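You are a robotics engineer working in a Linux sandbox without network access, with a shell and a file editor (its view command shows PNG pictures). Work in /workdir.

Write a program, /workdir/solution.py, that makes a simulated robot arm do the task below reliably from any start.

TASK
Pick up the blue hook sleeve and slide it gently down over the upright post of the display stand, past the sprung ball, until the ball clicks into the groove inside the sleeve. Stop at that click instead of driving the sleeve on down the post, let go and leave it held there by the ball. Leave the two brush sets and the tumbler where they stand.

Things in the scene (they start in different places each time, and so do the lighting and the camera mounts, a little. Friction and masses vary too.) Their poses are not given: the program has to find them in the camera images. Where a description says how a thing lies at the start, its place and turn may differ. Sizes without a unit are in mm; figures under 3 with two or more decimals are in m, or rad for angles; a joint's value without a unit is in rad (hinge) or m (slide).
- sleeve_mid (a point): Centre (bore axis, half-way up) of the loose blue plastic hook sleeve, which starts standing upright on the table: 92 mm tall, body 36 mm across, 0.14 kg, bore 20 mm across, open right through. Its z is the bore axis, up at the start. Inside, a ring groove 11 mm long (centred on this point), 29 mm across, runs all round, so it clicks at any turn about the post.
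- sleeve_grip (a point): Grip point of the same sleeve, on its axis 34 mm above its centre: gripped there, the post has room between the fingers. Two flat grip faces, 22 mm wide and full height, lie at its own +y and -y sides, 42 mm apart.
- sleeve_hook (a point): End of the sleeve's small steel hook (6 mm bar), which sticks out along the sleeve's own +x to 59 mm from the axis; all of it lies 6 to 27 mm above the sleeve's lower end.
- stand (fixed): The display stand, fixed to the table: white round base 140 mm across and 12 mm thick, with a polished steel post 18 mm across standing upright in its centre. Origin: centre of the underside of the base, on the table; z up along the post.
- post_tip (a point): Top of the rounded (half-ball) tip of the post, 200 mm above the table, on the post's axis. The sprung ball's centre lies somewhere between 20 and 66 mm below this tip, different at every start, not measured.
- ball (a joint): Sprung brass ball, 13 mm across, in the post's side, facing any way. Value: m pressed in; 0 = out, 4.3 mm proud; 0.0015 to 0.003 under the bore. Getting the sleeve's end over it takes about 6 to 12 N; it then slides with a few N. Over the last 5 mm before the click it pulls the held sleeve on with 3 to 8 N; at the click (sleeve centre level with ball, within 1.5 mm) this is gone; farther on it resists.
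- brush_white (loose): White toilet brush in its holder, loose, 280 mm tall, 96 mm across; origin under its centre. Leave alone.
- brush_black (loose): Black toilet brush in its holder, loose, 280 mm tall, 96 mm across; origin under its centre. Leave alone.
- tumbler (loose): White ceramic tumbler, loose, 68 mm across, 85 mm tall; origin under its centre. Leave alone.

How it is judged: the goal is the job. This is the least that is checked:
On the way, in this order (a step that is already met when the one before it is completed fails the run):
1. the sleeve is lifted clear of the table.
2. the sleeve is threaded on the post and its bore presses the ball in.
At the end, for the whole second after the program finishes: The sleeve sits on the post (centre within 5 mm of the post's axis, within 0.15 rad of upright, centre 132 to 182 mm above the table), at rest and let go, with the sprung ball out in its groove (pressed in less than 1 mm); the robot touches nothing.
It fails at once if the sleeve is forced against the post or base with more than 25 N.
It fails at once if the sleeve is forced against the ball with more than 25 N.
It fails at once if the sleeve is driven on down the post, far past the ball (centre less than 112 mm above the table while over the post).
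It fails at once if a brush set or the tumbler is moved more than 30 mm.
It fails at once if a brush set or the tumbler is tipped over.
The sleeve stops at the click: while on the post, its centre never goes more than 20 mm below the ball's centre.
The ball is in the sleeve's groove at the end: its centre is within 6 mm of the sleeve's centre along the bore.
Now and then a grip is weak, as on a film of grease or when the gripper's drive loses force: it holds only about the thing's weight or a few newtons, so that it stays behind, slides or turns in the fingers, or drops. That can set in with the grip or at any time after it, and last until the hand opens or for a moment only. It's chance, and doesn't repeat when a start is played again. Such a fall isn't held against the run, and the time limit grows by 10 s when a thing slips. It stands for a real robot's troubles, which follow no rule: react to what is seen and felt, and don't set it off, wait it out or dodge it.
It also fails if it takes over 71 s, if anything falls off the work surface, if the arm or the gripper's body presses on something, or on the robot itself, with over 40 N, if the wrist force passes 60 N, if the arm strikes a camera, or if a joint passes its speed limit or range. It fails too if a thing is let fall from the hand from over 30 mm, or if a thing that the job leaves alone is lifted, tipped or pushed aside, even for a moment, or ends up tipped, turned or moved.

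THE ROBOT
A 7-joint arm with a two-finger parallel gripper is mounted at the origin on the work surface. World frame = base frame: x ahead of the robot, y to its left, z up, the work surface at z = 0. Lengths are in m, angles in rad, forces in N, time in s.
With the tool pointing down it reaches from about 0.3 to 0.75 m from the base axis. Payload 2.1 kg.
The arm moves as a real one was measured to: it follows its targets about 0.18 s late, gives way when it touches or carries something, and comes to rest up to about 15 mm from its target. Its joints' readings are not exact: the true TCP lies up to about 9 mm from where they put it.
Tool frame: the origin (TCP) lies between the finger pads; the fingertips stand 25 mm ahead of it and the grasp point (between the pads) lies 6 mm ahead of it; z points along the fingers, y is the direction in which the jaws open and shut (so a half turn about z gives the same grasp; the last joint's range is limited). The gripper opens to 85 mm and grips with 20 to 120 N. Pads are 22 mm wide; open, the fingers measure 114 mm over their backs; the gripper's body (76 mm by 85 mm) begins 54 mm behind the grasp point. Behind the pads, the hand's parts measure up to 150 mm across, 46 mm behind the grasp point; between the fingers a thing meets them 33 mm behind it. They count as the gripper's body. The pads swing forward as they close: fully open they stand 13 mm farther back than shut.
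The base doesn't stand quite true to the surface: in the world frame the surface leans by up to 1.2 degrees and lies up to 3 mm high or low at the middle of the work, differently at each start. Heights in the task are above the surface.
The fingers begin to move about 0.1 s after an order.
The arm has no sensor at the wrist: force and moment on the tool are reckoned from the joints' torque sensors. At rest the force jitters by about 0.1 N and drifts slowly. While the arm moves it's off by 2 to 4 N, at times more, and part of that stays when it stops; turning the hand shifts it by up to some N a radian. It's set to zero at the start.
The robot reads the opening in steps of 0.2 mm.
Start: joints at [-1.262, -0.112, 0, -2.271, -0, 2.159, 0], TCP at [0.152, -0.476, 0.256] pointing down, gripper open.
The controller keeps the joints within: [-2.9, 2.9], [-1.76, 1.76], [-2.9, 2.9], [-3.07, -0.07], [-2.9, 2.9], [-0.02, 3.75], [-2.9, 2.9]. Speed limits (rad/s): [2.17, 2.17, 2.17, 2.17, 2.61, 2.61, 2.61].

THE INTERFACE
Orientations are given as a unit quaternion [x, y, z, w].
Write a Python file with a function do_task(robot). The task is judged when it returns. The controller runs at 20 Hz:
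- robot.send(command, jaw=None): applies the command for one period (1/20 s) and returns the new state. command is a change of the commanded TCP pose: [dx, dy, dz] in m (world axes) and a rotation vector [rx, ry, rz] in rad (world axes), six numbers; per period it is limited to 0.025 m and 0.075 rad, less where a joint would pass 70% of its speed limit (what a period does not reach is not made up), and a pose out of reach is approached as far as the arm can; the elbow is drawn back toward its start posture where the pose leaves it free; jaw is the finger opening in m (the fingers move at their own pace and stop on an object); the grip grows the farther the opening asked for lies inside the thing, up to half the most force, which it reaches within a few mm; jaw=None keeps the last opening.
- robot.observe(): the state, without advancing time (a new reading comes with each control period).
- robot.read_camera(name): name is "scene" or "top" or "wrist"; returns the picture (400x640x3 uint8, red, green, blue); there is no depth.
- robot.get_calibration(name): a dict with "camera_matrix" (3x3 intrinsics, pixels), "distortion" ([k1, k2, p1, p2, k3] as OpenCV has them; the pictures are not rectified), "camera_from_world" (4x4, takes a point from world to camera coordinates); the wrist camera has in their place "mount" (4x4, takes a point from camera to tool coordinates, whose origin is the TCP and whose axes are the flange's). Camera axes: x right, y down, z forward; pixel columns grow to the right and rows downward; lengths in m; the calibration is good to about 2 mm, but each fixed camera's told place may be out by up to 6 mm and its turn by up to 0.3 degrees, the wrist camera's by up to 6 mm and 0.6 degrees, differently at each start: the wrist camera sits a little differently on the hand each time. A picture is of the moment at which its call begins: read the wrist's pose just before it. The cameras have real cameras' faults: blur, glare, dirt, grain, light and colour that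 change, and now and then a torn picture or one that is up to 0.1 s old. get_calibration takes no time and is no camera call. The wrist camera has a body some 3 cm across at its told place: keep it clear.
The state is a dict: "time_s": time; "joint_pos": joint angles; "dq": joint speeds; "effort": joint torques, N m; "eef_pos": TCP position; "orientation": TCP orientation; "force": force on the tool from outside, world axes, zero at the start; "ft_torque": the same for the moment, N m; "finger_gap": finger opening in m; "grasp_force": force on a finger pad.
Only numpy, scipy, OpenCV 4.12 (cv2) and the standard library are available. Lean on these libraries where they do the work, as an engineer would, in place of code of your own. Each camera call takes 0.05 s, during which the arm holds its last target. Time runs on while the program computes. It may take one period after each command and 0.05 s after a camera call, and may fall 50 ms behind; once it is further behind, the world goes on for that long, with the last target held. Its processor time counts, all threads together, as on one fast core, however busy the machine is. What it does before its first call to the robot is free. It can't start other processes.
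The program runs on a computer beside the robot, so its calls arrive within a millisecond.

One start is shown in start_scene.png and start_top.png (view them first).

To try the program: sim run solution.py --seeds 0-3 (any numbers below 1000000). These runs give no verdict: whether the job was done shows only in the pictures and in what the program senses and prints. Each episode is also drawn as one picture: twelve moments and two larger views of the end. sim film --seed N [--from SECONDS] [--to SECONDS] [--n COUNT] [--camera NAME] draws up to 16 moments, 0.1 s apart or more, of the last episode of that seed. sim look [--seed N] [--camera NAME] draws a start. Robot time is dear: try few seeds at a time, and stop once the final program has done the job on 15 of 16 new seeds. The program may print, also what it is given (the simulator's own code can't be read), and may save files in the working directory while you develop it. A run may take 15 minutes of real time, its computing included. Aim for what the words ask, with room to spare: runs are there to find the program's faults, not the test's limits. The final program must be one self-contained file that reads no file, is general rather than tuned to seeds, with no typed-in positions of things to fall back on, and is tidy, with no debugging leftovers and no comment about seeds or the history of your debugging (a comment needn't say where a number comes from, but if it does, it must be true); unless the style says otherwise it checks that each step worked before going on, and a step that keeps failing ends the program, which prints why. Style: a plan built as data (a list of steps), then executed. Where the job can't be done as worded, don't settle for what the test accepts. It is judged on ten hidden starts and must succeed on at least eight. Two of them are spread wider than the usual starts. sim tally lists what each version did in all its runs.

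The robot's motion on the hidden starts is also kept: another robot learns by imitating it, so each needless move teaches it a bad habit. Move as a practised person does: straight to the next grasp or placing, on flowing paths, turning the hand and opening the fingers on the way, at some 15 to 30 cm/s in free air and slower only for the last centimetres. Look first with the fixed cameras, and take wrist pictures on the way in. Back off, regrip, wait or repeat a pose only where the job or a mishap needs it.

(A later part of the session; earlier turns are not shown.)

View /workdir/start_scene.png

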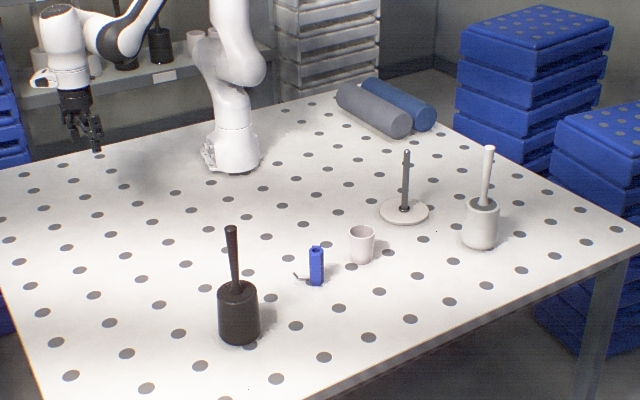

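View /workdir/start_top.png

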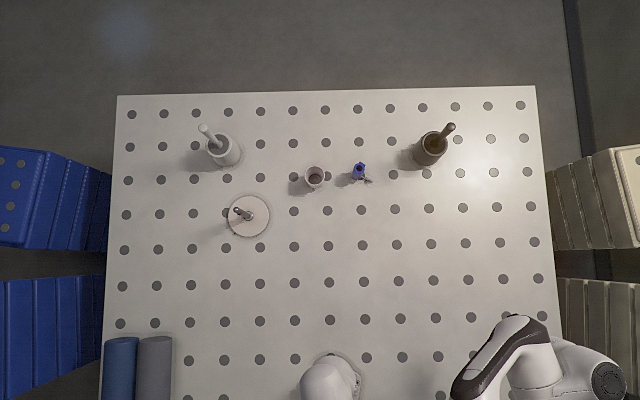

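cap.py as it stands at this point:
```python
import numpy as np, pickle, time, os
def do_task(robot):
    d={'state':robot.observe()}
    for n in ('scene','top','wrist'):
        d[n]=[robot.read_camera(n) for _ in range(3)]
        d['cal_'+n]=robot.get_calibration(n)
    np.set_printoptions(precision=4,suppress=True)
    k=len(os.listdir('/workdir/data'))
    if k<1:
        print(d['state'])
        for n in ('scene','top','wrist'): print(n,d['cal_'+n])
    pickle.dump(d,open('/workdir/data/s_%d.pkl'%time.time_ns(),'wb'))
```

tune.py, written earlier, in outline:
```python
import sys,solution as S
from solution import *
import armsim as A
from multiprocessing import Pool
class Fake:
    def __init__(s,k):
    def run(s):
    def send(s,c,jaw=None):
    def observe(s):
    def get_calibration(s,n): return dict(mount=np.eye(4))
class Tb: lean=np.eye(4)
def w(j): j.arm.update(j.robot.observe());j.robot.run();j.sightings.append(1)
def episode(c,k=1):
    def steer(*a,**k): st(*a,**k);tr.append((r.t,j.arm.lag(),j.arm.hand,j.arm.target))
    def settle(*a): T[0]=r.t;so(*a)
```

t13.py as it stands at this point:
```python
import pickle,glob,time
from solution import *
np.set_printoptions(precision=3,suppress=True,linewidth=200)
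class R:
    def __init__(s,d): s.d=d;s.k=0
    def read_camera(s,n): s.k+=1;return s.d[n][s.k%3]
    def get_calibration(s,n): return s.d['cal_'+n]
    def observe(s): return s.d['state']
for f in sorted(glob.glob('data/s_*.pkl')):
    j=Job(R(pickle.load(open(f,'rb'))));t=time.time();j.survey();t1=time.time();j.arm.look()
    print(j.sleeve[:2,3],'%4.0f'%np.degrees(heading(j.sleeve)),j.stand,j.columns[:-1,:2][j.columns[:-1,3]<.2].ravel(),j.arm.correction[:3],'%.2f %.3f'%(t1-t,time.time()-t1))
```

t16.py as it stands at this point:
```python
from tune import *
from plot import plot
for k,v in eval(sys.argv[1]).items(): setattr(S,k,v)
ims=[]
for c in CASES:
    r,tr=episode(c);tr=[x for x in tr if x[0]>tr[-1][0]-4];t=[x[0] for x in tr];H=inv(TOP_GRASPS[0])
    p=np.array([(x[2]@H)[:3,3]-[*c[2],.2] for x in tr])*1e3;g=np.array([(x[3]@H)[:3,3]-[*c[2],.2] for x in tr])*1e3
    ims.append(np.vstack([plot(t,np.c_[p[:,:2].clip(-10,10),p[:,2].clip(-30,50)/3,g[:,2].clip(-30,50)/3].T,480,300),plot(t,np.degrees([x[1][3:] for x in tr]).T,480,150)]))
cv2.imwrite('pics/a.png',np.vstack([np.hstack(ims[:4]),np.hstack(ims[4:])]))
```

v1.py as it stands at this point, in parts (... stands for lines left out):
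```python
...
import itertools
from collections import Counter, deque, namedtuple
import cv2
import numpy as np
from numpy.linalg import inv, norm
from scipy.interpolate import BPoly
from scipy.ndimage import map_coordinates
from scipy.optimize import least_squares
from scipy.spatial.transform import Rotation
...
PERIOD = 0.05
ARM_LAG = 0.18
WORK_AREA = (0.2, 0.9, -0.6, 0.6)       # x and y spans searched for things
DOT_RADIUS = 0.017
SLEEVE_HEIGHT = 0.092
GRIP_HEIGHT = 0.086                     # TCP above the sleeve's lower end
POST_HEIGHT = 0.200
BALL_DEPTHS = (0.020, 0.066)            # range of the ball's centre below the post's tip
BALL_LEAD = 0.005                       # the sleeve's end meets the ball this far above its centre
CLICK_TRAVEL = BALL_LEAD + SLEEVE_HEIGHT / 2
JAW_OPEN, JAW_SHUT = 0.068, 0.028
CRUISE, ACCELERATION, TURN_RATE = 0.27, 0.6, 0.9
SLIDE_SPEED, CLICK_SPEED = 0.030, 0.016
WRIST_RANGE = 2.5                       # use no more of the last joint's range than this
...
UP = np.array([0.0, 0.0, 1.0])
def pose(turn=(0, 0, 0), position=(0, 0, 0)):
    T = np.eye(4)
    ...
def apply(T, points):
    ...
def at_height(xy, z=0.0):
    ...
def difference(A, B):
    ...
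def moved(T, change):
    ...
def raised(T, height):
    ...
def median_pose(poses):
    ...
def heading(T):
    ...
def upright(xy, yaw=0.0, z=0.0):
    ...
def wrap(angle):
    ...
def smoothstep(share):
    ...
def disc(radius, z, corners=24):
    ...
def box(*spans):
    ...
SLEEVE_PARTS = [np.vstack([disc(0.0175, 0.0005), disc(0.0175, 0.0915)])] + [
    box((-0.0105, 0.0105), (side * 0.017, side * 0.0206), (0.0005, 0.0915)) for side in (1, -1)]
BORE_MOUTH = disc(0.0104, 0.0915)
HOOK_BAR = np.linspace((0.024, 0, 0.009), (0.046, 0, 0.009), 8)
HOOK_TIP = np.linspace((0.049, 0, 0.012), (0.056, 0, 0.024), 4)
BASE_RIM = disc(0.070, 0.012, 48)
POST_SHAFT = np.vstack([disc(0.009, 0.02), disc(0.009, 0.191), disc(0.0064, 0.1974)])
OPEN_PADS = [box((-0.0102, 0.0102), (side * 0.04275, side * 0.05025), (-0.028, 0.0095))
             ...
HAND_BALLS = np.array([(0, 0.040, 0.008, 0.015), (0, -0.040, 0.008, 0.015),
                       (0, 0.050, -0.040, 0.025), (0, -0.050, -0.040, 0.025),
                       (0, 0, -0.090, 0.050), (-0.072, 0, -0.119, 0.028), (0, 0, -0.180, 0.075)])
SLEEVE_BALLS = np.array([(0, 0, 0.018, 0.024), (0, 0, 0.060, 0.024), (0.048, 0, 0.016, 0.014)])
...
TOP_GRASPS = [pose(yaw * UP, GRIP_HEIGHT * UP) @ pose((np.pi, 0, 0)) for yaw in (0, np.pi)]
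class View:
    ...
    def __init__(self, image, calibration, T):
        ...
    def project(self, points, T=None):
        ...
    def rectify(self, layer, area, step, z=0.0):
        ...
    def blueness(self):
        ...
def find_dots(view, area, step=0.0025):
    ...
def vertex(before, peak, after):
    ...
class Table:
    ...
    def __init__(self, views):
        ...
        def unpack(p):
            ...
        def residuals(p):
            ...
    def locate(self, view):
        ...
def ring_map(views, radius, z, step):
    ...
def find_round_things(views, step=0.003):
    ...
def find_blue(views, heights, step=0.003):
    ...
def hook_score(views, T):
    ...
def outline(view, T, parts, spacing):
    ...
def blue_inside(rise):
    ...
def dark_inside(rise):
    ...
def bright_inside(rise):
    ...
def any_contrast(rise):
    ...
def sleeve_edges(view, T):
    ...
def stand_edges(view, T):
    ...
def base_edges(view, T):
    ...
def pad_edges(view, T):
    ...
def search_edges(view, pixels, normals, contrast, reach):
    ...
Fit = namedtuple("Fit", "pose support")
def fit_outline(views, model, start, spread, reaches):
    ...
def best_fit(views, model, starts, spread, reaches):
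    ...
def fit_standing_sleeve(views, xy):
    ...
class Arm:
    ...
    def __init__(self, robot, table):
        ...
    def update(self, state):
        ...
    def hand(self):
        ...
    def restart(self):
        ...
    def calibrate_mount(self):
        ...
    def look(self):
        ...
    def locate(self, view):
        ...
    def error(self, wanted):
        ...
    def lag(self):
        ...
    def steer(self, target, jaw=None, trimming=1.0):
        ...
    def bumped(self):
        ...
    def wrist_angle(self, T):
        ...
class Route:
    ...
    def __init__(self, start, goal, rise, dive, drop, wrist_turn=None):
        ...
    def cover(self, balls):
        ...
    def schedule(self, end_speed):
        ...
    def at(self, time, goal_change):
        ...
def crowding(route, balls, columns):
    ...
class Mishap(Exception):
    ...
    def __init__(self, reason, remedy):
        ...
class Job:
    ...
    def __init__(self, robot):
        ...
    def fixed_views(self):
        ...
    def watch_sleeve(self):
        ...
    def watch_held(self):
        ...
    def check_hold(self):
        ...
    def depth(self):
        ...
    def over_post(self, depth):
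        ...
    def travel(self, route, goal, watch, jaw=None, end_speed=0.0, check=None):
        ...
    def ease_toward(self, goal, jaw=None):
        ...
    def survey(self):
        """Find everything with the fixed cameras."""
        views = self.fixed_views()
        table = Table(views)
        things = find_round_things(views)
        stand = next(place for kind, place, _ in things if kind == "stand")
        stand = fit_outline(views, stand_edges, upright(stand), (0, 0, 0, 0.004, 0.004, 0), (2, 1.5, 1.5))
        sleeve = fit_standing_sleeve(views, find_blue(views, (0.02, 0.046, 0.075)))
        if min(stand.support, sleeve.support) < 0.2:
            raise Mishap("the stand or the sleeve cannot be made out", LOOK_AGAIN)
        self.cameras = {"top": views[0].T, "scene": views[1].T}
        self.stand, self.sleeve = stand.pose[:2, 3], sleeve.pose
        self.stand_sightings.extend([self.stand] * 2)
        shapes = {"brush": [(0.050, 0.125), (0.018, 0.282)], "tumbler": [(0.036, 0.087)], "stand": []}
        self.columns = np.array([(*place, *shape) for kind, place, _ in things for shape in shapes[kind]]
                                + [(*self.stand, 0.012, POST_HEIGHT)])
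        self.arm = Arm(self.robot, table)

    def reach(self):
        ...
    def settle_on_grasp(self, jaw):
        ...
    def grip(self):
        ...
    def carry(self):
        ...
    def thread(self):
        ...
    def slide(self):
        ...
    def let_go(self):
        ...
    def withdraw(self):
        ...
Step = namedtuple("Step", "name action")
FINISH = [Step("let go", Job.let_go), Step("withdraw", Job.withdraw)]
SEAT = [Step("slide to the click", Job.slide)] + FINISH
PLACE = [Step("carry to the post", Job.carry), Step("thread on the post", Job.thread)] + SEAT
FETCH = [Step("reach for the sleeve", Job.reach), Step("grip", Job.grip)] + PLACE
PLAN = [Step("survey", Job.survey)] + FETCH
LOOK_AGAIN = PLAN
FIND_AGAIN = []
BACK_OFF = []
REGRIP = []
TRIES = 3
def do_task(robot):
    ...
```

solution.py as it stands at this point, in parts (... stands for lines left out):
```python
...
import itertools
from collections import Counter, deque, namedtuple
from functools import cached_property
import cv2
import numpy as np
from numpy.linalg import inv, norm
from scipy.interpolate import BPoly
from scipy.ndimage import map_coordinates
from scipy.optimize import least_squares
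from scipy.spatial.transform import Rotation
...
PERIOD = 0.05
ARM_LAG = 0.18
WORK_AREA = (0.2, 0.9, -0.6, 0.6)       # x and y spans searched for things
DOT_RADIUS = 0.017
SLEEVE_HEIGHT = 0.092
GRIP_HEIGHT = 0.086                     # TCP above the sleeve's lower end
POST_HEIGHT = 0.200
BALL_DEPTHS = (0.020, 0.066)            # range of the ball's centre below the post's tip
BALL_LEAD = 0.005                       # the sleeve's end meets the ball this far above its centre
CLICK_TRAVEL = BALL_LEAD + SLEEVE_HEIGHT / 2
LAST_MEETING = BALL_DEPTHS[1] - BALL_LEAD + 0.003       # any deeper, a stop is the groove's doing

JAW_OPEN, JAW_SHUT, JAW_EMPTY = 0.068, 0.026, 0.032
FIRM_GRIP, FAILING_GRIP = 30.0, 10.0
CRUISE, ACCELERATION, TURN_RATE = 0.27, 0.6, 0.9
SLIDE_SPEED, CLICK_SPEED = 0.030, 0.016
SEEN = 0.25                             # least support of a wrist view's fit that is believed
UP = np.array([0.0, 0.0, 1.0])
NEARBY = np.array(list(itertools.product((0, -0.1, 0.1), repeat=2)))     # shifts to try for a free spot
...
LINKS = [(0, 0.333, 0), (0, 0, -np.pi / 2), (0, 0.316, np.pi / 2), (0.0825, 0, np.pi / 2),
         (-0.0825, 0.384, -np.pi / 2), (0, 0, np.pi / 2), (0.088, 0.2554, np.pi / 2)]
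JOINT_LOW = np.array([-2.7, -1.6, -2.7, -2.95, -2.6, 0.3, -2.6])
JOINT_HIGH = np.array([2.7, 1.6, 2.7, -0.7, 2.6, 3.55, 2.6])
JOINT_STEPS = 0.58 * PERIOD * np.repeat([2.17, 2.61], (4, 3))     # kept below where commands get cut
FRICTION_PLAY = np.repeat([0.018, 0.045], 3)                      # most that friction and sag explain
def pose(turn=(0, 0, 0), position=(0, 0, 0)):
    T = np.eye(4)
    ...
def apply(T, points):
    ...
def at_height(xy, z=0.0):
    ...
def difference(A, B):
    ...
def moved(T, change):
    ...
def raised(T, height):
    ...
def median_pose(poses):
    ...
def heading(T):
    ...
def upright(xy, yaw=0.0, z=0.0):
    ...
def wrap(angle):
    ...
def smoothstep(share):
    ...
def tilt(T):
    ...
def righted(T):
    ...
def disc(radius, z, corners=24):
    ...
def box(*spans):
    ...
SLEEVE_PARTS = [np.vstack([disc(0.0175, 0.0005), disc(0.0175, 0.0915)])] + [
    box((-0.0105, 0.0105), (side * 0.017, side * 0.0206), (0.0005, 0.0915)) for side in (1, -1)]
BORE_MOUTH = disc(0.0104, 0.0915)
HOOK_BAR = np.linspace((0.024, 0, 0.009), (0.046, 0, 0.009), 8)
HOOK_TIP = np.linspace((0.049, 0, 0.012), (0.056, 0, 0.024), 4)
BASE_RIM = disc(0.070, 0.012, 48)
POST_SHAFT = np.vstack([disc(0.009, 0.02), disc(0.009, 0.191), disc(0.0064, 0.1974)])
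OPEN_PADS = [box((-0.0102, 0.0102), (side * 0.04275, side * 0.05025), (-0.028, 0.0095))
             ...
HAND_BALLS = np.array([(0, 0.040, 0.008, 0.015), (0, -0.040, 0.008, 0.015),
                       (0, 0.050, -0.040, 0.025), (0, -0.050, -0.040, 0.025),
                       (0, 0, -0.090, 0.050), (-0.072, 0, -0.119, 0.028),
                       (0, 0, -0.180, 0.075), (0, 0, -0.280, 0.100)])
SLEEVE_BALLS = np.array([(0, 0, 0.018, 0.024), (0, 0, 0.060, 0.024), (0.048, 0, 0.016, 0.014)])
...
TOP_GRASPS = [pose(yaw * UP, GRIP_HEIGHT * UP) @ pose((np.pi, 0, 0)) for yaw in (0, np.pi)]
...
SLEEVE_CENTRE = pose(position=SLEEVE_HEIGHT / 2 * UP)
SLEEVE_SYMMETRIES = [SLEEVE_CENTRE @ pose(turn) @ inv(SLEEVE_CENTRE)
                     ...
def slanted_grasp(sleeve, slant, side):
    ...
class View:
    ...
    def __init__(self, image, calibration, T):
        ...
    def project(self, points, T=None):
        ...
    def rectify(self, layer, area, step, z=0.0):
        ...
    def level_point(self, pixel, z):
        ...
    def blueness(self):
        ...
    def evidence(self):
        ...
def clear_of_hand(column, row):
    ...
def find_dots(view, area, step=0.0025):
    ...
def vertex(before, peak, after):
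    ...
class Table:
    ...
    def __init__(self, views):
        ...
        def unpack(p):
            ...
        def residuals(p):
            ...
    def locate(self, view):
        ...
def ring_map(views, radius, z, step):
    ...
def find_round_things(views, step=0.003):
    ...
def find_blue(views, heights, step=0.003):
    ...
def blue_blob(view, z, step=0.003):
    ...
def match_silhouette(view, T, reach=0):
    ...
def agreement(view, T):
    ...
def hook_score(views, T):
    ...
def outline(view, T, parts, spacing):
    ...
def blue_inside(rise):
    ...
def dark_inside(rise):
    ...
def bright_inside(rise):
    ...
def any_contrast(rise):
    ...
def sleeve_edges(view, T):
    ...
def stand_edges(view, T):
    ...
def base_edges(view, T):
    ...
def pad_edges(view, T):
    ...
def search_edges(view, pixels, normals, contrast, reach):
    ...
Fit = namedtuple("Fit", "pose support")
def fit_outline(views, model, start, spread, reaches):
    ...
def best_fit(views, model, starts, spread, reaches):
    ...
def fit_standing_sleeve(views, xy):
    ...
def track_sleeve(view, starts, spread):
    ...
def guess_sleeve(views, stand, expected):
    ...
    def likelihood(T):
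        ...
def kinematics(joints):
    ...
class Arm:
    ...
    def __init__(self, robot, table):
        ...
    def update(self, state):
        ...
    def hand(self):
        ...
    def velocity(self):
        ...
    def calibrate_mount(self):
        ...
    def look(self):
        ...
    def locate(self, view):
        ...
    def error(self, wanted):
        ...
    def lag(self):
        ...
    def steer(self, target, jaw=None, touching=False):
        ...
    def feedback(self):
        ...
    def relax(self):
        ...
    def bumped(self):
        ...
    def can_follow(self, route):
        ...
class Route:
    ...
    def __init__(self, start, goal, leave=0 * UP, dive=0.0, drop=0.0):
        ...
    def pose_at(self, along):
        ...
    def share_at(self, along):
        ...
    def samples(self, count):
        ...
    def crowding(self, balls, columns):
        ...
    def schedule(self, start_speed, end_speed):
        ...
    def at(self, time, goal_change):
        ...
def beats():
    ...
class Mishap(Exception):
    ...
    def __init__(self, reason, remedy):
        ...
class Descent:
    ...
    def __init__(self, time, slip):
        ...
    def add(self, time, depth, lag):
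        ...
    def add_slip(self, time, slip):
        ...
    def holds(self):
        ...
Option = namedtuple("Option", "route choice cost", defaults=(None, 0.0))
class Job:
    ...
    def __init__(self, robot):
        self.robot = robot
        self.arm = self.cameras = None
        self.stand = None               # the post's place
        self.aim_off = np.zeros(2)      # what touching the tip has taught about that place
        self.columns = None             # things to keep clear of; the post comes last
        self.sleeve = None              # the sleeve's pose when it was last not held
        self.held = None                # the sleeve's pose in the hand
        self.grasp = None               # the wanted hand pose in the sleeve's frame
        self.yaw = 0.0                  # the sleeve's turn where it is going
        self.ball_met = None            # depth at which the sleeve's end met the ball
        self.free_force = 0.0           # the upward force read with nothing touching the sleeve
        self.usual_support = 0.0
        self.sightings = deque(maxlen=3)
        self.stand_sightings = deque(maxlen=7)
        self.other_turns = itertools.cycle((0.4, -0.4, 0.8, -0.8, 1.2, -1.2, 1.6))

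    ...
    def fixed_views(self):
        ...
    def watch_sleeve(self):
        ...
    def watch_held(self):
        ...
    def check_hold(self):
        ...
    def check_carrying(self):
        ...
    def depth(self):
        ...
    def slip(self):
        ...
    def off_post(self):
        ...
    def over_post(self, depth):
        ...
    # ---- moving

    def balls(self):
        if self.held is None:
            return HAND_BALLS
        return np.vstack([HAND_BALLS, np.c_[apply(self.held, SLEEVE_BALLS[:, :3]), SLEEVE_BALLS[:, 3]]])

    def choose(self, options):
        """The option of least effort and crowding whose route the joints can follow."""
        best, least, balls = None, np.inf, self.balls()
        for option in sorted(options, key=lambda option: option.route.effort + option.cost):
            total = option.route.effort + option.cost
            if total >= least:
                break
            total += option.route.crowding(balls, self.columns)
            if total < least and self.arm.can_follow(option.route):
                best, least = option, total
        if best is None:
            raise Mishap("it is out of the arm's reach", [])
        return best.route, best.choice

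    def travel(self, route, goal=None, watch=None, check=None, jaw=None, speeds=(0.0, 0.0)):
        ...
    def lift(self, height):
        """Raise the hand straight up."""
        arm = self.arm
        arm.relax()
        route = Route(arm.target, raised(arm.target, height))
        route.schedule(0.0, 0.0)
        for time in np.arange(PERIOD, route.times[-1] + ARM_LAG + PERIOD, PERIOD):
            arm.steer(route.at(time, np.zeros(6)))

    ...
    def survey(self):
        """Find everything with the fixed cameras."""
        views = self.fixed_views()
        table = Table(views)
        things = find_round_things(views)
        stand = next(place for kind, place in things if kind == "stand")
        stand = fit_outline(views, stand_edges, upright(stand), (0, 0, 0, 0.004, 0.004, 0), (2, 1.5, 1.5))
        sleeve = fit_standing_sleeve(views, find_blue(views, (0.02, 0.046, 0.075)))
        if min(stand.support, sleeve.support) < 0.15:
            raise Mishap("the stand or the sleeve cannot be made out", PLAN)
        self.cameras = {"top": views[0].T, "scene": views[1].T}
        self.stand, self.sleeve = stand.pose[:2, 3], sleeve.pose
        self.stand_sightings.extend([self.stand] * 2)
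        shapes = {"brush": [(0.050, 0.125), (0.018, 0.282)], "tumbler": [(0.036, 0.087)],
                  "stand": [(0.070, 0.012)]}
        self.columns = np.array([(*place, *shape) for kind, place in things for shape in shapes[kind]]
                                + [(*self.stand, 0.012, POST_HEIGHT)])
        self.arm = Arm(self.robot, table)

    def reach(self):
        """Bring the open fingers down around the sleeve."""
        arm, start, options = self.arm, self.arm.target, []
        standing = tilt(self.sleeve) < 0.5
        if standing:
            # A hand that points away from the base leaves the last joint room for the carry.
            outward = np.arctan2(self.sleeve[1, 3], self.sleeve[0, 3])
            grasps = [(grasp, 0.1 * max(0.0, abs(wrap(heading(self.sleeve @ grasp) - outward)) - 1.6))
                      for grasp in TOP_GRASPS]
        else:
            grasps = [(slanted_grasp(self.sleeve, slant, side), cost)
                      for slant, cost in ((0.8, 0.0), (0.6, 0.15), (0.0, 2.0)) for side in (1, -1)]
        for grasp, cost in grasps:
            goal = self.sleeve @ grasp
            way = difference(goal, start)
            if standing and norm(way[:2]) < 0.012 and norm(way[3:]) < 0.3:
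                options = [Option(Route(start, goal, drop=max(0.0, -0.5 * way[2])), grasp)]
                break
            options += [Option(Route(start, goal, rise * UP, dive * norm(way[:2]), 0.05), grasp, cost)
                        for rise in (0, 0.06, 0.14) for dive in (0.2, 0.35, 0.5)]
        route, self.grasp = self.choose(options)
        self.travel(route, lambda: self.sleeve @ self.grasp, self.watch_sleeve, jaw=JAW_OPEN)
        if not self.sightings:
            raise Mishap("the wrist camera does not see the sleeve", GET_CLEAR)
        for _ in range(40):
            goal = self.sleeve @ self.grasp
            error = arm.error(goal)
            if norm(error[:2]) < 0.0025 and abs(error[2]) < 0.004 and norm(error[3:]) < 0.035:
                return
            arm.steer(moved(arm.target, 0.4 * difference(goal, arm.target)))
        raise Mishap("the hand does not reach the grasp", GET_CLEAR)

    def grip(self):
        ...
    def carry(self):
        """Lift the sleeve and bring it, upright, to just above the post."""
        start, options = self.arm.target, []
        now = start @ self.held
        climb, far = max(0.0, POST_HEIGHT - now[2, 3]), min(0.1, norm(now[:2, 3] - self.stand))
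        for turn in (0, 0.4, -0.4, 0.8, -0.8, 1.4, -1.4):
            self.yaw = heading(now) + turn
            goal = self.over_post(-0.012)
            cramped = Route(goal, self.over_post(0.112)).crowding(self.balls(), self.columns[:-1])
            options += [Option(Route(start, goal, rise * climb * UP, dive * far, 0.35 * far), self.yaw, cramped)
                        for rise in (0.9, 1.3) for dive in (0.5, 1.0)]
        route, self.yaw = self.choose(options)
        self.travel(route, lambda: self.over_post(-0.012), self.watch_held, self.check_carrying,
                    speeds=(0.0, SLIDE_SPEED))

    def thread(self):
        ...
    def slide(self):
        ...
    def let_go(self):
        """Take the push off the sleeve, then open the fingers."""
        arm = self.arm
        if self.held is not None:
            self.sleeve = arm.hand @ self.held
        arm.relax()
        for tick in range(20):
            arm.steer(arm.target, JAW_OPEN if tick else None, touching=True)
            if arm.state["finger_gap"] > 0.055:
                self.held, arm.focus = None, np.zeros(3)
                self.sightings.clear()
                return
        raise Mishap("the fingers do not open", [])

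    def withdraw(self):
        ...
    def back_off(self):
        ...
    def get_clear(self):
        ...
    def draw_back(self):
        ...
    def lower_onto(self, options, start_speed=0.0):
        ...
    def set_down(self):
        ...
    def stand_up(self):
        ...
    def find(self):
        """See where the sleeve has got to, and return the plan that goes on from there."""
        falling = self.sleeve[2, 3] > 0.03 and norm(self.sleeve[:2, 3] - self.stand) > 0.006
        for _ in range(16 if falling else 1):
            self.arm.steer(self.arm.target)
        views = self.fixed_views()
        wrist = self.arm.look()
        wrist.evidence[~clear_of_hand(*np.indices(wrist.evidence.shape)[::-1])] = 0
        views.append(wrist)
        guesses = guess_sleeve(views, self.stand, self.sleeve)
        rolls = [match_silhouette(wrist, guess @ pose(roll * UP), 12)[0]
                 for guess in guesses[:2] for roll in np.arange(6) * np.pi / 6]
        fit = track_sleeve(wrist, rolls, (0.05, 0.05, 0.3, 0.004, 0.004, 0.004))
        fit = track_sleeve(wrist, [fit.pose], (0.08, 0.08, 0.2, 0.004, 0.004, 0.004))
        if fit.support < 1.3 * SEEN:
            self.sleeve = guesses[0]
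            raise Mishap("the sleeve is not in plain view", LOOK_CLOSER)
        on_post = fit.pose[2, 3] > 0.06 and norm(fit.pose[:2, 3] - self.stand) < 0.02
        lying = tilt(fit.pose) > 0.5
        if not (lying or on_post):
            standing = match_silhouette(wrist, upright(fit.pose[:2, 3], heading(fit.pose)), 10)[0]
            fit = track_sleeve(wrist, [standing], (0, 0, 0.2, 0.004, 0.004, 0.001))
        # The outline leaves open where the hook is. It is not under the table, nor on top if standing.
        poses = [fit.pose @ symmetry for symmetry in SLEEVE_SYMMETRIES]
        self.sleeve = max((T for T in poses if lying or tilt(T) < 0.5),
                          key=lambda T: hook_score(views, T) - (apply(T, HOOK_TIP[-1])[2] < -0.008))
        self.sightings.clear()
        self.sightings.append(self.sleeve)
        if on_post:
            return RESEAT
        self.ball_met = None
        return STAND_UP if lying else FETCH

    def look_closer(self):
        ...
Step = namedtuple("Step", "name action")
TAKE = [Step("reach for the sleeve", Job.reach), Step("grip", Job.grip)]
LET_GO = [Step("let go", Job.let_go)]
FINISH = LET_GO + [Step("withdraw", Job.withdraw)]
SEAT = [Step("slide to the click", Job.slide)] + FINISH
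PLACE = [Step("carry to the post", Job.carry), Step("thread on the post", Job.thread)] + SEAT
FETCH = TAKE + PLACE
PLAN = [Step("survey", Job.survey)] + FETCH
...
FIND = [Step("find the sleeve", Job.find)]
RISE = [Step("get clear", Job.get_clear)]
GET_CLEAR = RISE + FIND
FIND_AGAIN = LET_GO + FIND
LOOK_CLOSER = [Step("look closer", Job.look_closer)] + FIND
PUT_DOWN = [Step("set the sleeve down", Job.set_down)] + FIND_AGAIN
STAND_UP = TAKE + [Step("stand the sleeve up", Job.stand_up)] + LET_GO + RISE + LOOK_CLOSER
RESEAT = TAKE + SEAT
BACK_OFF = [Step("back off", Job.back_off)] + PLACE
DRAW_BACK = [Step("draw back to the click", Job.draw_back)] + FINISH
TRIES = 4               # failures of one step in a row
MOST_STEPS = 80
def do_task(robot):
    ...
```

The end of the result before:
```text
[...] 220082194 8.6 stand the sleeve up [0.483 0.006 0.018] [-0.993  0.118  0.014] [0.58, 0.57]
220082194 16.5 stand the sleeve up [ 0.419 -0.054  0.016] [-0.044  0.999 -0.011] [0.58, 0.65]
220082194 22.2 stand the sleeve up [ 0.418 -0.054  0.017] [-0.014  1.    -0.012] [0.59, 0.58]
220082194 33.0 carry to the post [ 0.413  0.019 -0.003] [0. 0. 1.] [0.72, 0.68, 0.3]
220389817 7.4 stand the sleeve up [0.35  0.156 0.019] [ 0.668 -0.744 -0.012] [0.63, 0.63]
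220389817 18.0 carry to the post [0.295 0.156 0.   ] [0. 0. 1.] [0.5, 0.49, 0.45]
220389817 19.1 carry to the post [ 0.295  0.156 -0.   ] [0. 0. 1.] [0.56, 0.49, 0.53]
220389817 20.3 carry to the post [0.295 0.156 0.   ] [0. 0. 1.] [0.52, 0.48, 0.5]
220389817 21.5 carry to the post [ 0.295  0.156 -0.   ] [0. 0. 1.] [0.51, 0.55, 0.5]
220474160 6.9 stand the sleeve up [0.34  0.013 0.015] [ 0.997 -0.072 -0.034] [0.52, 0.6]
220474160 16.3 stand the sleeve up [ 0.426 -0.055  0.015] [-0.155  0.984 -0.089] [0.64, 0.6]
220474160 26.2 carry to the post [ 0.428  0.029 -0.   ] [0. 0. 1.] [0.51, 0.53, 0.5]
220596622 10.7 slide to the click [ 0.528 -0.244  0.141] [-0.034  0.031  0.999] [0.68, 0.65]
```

```bash
cd /workdir; python - <<'E'
s=open('solution.py').read()
a="fit = track_sleeve(wrist, [standing], (0,";assert a in s
s=s.replace(a,"fit = track_sleeve(wrist, [standing, righted(fit.pose)], (0,")
open('solution.py','w').write(s)
E
mkdir -p old; mv data/s_* old/; sim run cap.py --seeds 100-131 | tail -1; cat > t22.py <<'E'
import pickle,glob,time,solution
from solution import *
np.set_printoptions(precision=3,suppress=True,linewidth=200)
class R:
    def __init__(s,d): s.d=d;s.k=0
    def read_camera(s,n): s.k+=1;return s.d[n][s.k%3]
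    def get_calibration(s,n): return s.d['cal_'+n]
    def observe(s): return s.d['state']
fo=solution.fit_outline;sup=[]
def f2(*a): f=fo(*a);sup.append(round(float(f.support),2));return f
solution.fit_outline=f2;o=[]
for f in sorted(glob.glob('data/s_*.pkl')):
    j=Job(R(pickle.load(open(f,'rb'))));sup.clear();j.survey();v=j.fixed_views()[0]
    T=j.sleeve;gaps=[norm(T[:2,3]-c[:2])-c[2] for c in j.columns]
    print(len(o),T[:2,3],j.stand,'stand %.2f sleeve %.2f pads %.2f'%(sup[0],sup[-2],sup[-1]),'nearest %.3f'%min(gaps),'stand-other %.3f'%min(norm(j.stand-c[:2])-c[2] for c in j.columns if norm(j.stand-c[:2])>.02))
    im=(v.tone*190).clip(0,255).astype('u1')[...,::-1].copy();im=cv2.resize(im,None,fx=2,fy=2,interpolation=cv2.INTER_CUBIC)
    for c in j.columns: cv2.circle(im,tuple((v.project([*c[:2],c[3]])*2+.5).astype(int).tolist()),3,(0,0,255),-1)
    for p in apply(T,[[0,0,.092],[.07,0,.01],[.08,0,.01]]): cv2.circle(im,tuple((v.project(p)*2+.5).astype(int).tolist()),2,(0,255,0),-1)
    o.append(cv2.resize(im[200:560,300:980],(480,254),interpolation=cv2.INTER_AREA))
cv2.imwrite('pics/a.png',np.vstack([np.hstack(o[i:i+4]) for i in range(0,32,4)]))
E
OMP_NUM_THREADS=1 python t22.py
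```

View /workdir/pics/a.png

```text
32 run
0 [0.623 0.157] [ 0.562 -0.154] stand 0.44 sleeve 0.56 pads 0.89 nearest 0.148 stand-other 0.113
1 [ 0.579 -0.272] [0.481 0.131] stand 0.68 sleeve 0.30 pads 0.88 nearest 0.111 stand-other 0.237
2 [ 0.567 -0.188] [0.608 0.306] stand 0.54 sleeve 0.67 pads 0.87 nearest 0.190 stand-other 0.103
3 [0.401 0.193] [ 0.524 -0.237] stand 0.43 sleeve 0.64 pads 0.84 nearest 0.212 stand-other 0.212
4 [0.549 0.087] [ 0.523 -0.269] stand 0.39 sleeve 0.39 pads 0.83 nearest 0.057 stand-other 0.175
5 [ 0.497 -0.183] [0.564 0.276] stand 0.59 sleeve 0.66 pads 0.89 nearest 0.202 stand-other 0.116
6 [ 0.622 -0.081] [0.551 0.153] stand 0.54 sleeve 0.68 pads 0.91 nearest 0.058 stand-other 0.186
7 [ 0.552 -0.317] [0.471 0.068] stand 0.49 sleeve 0.39 pads 0.89 nearest 0.100 stand-other 0.098
8 [ 0.535 -0.291] [0.546 0.159] stand 0.57 sleeve 0.50 pads 0.89 nearest 0.173 stand-other 0.115
9 [0.641 0.196] [ 0.548 -0.243] stand 0.58 sleeve 0.74 pads 0.88 nearest 0.071 stand-other 0.147
10 [ 0.534 -0.237] [0.417 0.199] stand 0.42 sleeve 0.58 pads 0.90 nearest 0.146 stand-other 0.268
11 [0.483 0.277] [ 0.475 -0.174] stand 0.35 sleeve 0.71 pads 0.86 nearest 0.181 stand-other 0.234
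12 [ 0.494 -0.146] [0.459 0.108] stand 0.44 sleeve 0.69 pads 0.80 nearest 0.092 stand-other 0.144
13 [ 0.676 -0.053] [0.557 0.17 ] stand 0.50 sleeve 0.65 pads 0.84 nearest 0.053 stand-other 0.128
14 [0.506 0.21 ] [ 0.456 -0.111] stand 0.53 sleeve 0.77 pads 0.92 nearest 0.160 stand-other 0.155
15 [0.486 0.254] [ 0.361 -0.281] stand 0.43 sleeve 0.74 pads 0.86 nearest 0.209 stand-other 0.318
16 [ 0.642 -0.22 ] [0.643 0.029] stand 0.49 sleeve 0.67 pads 0.94 nearest 0.083 stand-other 0.140
17 [ 0.509 -0.067] [0.557 0.229] stand 0.55 sleeve 0.68 pads 0.83 nearest 0.119 stand-other 0.125
18 [0.636 0.177] [ 0.514 -0.152] stand 0.40 sleeve 0.59 pads 0.86 nearest 0.104 stand-other 0.216
19 [ 0.5   -0.219] [0.485 0.304] stand 0.53 sleeve 0.43 pads 0.76 nearest 0.187 stand-other 0.157
20 [ 0.648 -0.194] [0.683 0.163] stand 0.57 sleeve 0.75 pads 0.83 nearest 0.138 stand-other 0.100
21 [ 0.444 -0.208] [0.508 0.156] stand 0.48 sleeve 0.50 pads 0.81 nearest 0.245 stand-other 0.204
22 [ 0.67  -0.164] [0.544 0.113] stand 0.42 sleeve 0.70 pads 0.85 nearest 0.143 stand-other 0.095
23 [0.698 0.15 ] [ 0.583 -0.208] stand 0.47 sleeve 0.67 pads 0.88 nearest 0.137 stand-other 0.121
24 [ 0.528 -0.061] [0.625 0.21 ] stand 0.59 sleeve 0.64 pads 0.86 nearest 0.088 stand-other 0.100
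25 [0.684 0.187] [ 0.654 -0.013] stand 0.52 sleeve 0.48 pads 0.93 nearest 0.126 stand-other 0.138
26 [ 0.584 -0.299] [0.444 0.117] stand 0.45 sleeve 0.60 pads 0.84 nearest 0.114 stand-other 0.138
27 [ 0.55  -0.204] [0.488 0.213] stand 0.47 sleeve 0.62 pads 0.90 nearest 0.146 stand-other 0.215
28 [0.444 0.139] [ 0.507 -0.255] stand 0.49 sleeve 0.62 pads 0.89 nearest 0.223 stand-other 0.205
29 [0.552 0.267] [ 0.406 -0.196] stand 0.49 sleeve 0.54 pads 0.86 nearest 0.100 stand-other 0.297
30 [0.582 0.111] [ 0.56  -0.142] stand 0.46 sleeve 0.62 pads 0.75 nearest 0.081 stand-other 0.102
31 [ 0.583 -0.034] [0.581 0.229] stand 0.57 sleeve 0.67 pads 0.85 nearest 0.053 stand-other 0.112
```

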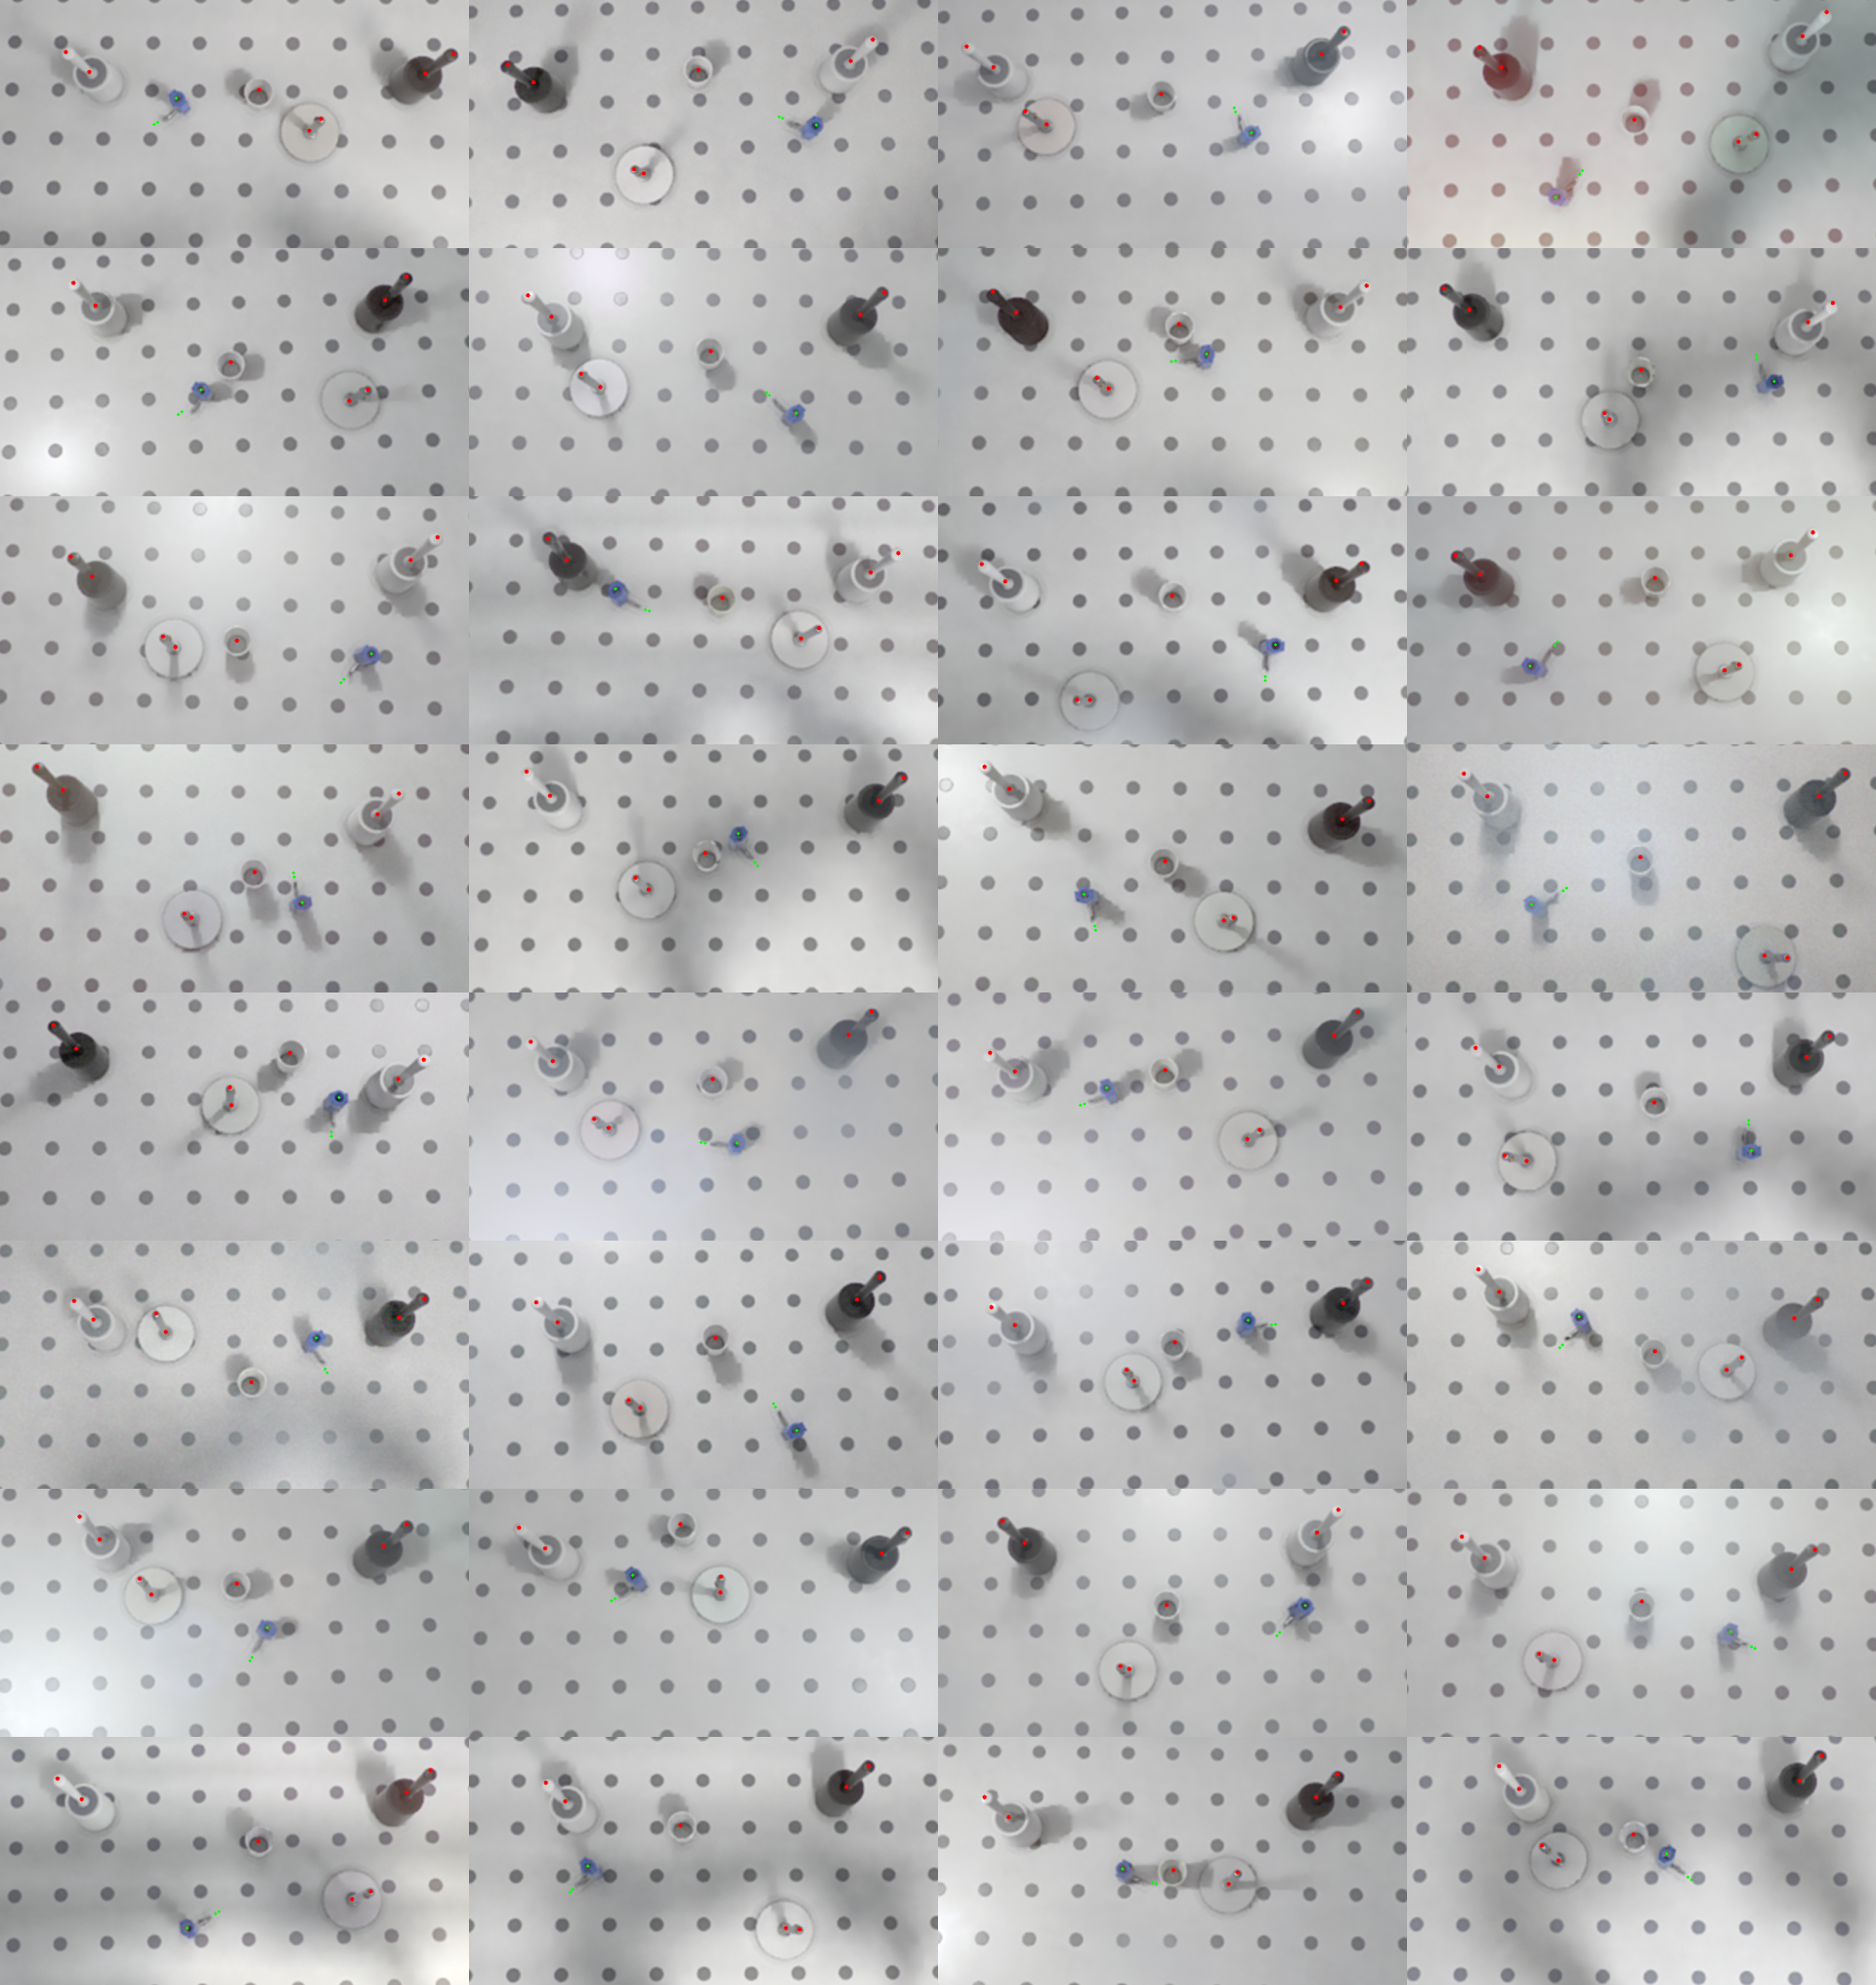

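```bash
cd /workdir; python - <<'E'
s=open('solution.py').read()
def rep(a,b):
    global s
    assert s.count(a)==1,(a,s.count(a)); s=s.replace(a,b)
rep("""        self.travel(route, lambda: self.sleeve @ self.grasp, self.watch_sleeve, jaw=JAW_OPEN)
""","""        # Beside a close neighbour the fingers share the room between it and the sleeve.
        jaw = np.clip(self.neighbour(route.goal)[0] + 0.008, JAW_NARROW, JAW_OPEN)
        self.travel(route, lambda: self.sleeve @ self.grasp, self.watch_sleeve, jaw=jaw)
""")
rep("JAW_OPEN, JAW_SHUT, JAW_EMPTY = 0.068, 0.026, 0.032","JAW_OPEN, JAW_NARROW, JAW_EMPTY, JAW_SHUT = 0.068, 0.058, 0.032, 0.026")
rep('''    def choose(self, options):''','''    def neighbour(self, T):
        """The room between a pose and the nearest thing that is left alone, and the way away from it."""
        things = self.columns[:-2]
        away = T[:2, 3] - things[:, :2]
        room = norm(away, axis=1) - things[:, 2]
        return room.min(), at_height(away[room.argmin()] / norm(away[room.argmin()]))

    def choose(self, options):''')
rep("""        shapes = {"brush": [(0.050, 0.125), (0.018, 0.282)], "tumbler": [(0.036, 0.087)],
                  "stand": [(0.070, 0.012)]}
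""","""        shapes = {"brush": [(0.050, 0.125), (0.018, 0.282)], "tumbler": [(0.036, 0.087)], "stand": []}
""")
rep("+ [(*self.stand, 0.012, POST_HEIGHT)])","+ [(*self.stand, 0.070, 0.012), (*self.stand, 0.012, POST_HEIGHT)])")
rep("# things to keep clear of; the post comes last","# things to keep clear of; the last two are the base and the post")
rep("""            options += [Option(Route(start, goal, rise * climb * UP, dive * far, 0.35 * far), self.yaw, cramped)
                        for rise in (0.9, 1.3) for dive in (0.5, 1.0)]
""","""            options += [Option(Route(start, goal, climb * leave, dive * far, 0.35 * far), self.yaw, cramped)
                        for leave in leaves for dive in (0.5, 1.0)]
""")
rep("        for turn in (0, 0.4, -0.4, 0.8, -0.8, 1.4, -1.4):\n","        leaves = [0.9 * UP, 1.3 * UP, 1.3 * UP + 0.25 * self.neighbour(now)[1]]\n        for turn in (0, 0.4, -0.4, 0.8, -0.8, 1.4, -1.4):\n")
rep("            arm.steer(arm.target, JAW_OPEN if tick else None, touching=True)\n","            arm.steer(arm.target, jaw if tick else None, touching=True)\n")
rep("        arm.relax()\n        for tick in range(20):","        jaw = JAW_OPEN if self.neighbour(arm.hand)[0] > 0.06 else JAW_NARROW\n        arm.relax()\n        for tick in range(20):")
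rep('''["finger_gap"] > 0.055:''','''["finger_gap"] > JAW_NARROW - 0.003:''')
open('solution.py','w').write(s)
E
cat > t23.py <<'E'
import pickle,glob,time
import solution
from solution import *
np.set_printoptions(precision=3,suppress=True,linewidth=200)
class R:
    def __init__(s,d): s.d=d;s.k=0
    def read_camera(s,n): s.k+=1;return s.d[n][s.k%3]
    def get_calibration(s,n): return s.d['cal_'+n]
    def observe(s): return s.d['state']
Js=[]
for f in sorted(glob.glob('data/s_*.pkl')+glob.glob('old/s_*')):
    j=Job(R(pickle.load(open(f,'rb'))));j.survey();Js.append((j.sleeve,j.stand,j.columns))
from tune import Fake,Tb,Pool
def gap(P,cols):
    a=norm(P[:,None,:2]-cols[:,:2],axis=2)-cols[:,2];b=np.maximum(P[:,None,2]-cols[:,3],0)
    return np.where(b>0,np.hypot(np.maximum(a,0),b),a).min()
def one(x):
    r=Fake(1);j=Job(r);j.sleeve,j.stand,j.columns=x;j.arm=Arm(r,Tb);tr=[];st=j.arm.steer;J=[.068]
    def steer(t,jaw=None,**k):
        st(t,jaw,**k);tr.append((r.t,j.arm.hand,j.held,j.arm.pace))
        if jaw: J[0]=jaw
    j.arm.steer=steer
    j.reach();n=len(tr);t1=r.t;w=J[0]/2
    hand=np.vstack([box((-.011,0,.011),(-w-.008,w+.008),(.018,)),box((-.013,0,.013),(-w-.0145,w+.0145),(0,-.015)),box((-.02,.02),(-.072,.072),(-.04,)),disc(.045,-.06),disc(.045,-.14),disc(.06,-.2),box((-.09,),(-.016,.016),(-.1,-.135))])
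    g1=min(gap(apply(h,hand),j.columns) for _,h,_,_ in tr);e=max(abs((inv(j.sleeve)@h)[1,3]) for _,h,_,_ in tr if h[2,3]<.113)
    j.held=inv(j.grasp);j.arm.focus=j.held[:3,3];t0=time.process_time();ch=j.choose;T=[]
    def choose(o): x=ch(o);T.append(time.process_time()-t0);return x
    j.choose=choose;j.carry();t2=r.t;j.thread()
    sl=np.vstack([disc(.024,0),disc(.024,.045),[[.059,0,.027],[.05,0,.006],[.04,0,.006]]])
    g2=min(min(gap(apply(h@H,sl),j.columns if norm((h@H)[:2,3]-j.stand)>.03 else j.columns[:-1]),gap(apply(h,hand),j.columns)) for _,h,H,_ in tr[n:])
    g3=gap(apply(j.over_post(.112),hand),j.columns[:-1])
    return np.r_[np.array([w*2,g1,w-.021-e,g2,g3])*1e3,t1,t2-t1,r.t-t2,min(x[3] for x in tr),T[0],abs(wrap(j.yaw-heading(j.sleeve))),abs(r.q[6])]
with Pool(4) as p: O=np.array(p.map(one,Js))
np.set_printoptions(precision=2);print('jaw reachgap sleevegap carrygap placegap t_reach t_carry t_thread pace plan turn q7');print(O.min(0),np.median(O,0),O.max(0),sep='\n');print(O[(O[:,1:5].min(1)<9)|(O[:,[1,3,4]].min(1)<16)])
E
OMP_NUM_THREADS=1 python t23.py
```

```text
jaw reachgap sleevegap carrygap placegap t_reach t_carry t_thread pace plan turn q7
[60.56  6.46  7.25  5.82 56.94  2.8   2.4   0.8   0.64  0.07  0.    0.01]
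[ 68.    73.06  10.73  54.85 126.94   3.65   2.9    1.25   0.98   0.1    0.     0.68]
[ 68.   208.62  12.23  60.51 144.     4.6    3.6    1.8    1.     0.19   0.4    2.47]
[[ 64.97  52.16   8.8   30.75 144.     3.85   2.9    1.6    1.     0.16   0.     0.43]
 [ 60.56   6.46   7.73   5.82 112.13   3.95   2.65   0.9    1.     0.13   0.     0.38]
 [ 68.    10.31  11.72   8.28 123.65   3.35   2.5    1.2    1.     0.08   0.     0.15]
 [ 60.91  46.6    7.25  28.64  83.11   3.7    2.65   1.8    0.79   0.19   0.4    2.26]
 [ 67.63  11.66  11.36  10.9   84.86   4.     2.5    0.8    1.     0.11   0.     0.23]]
```

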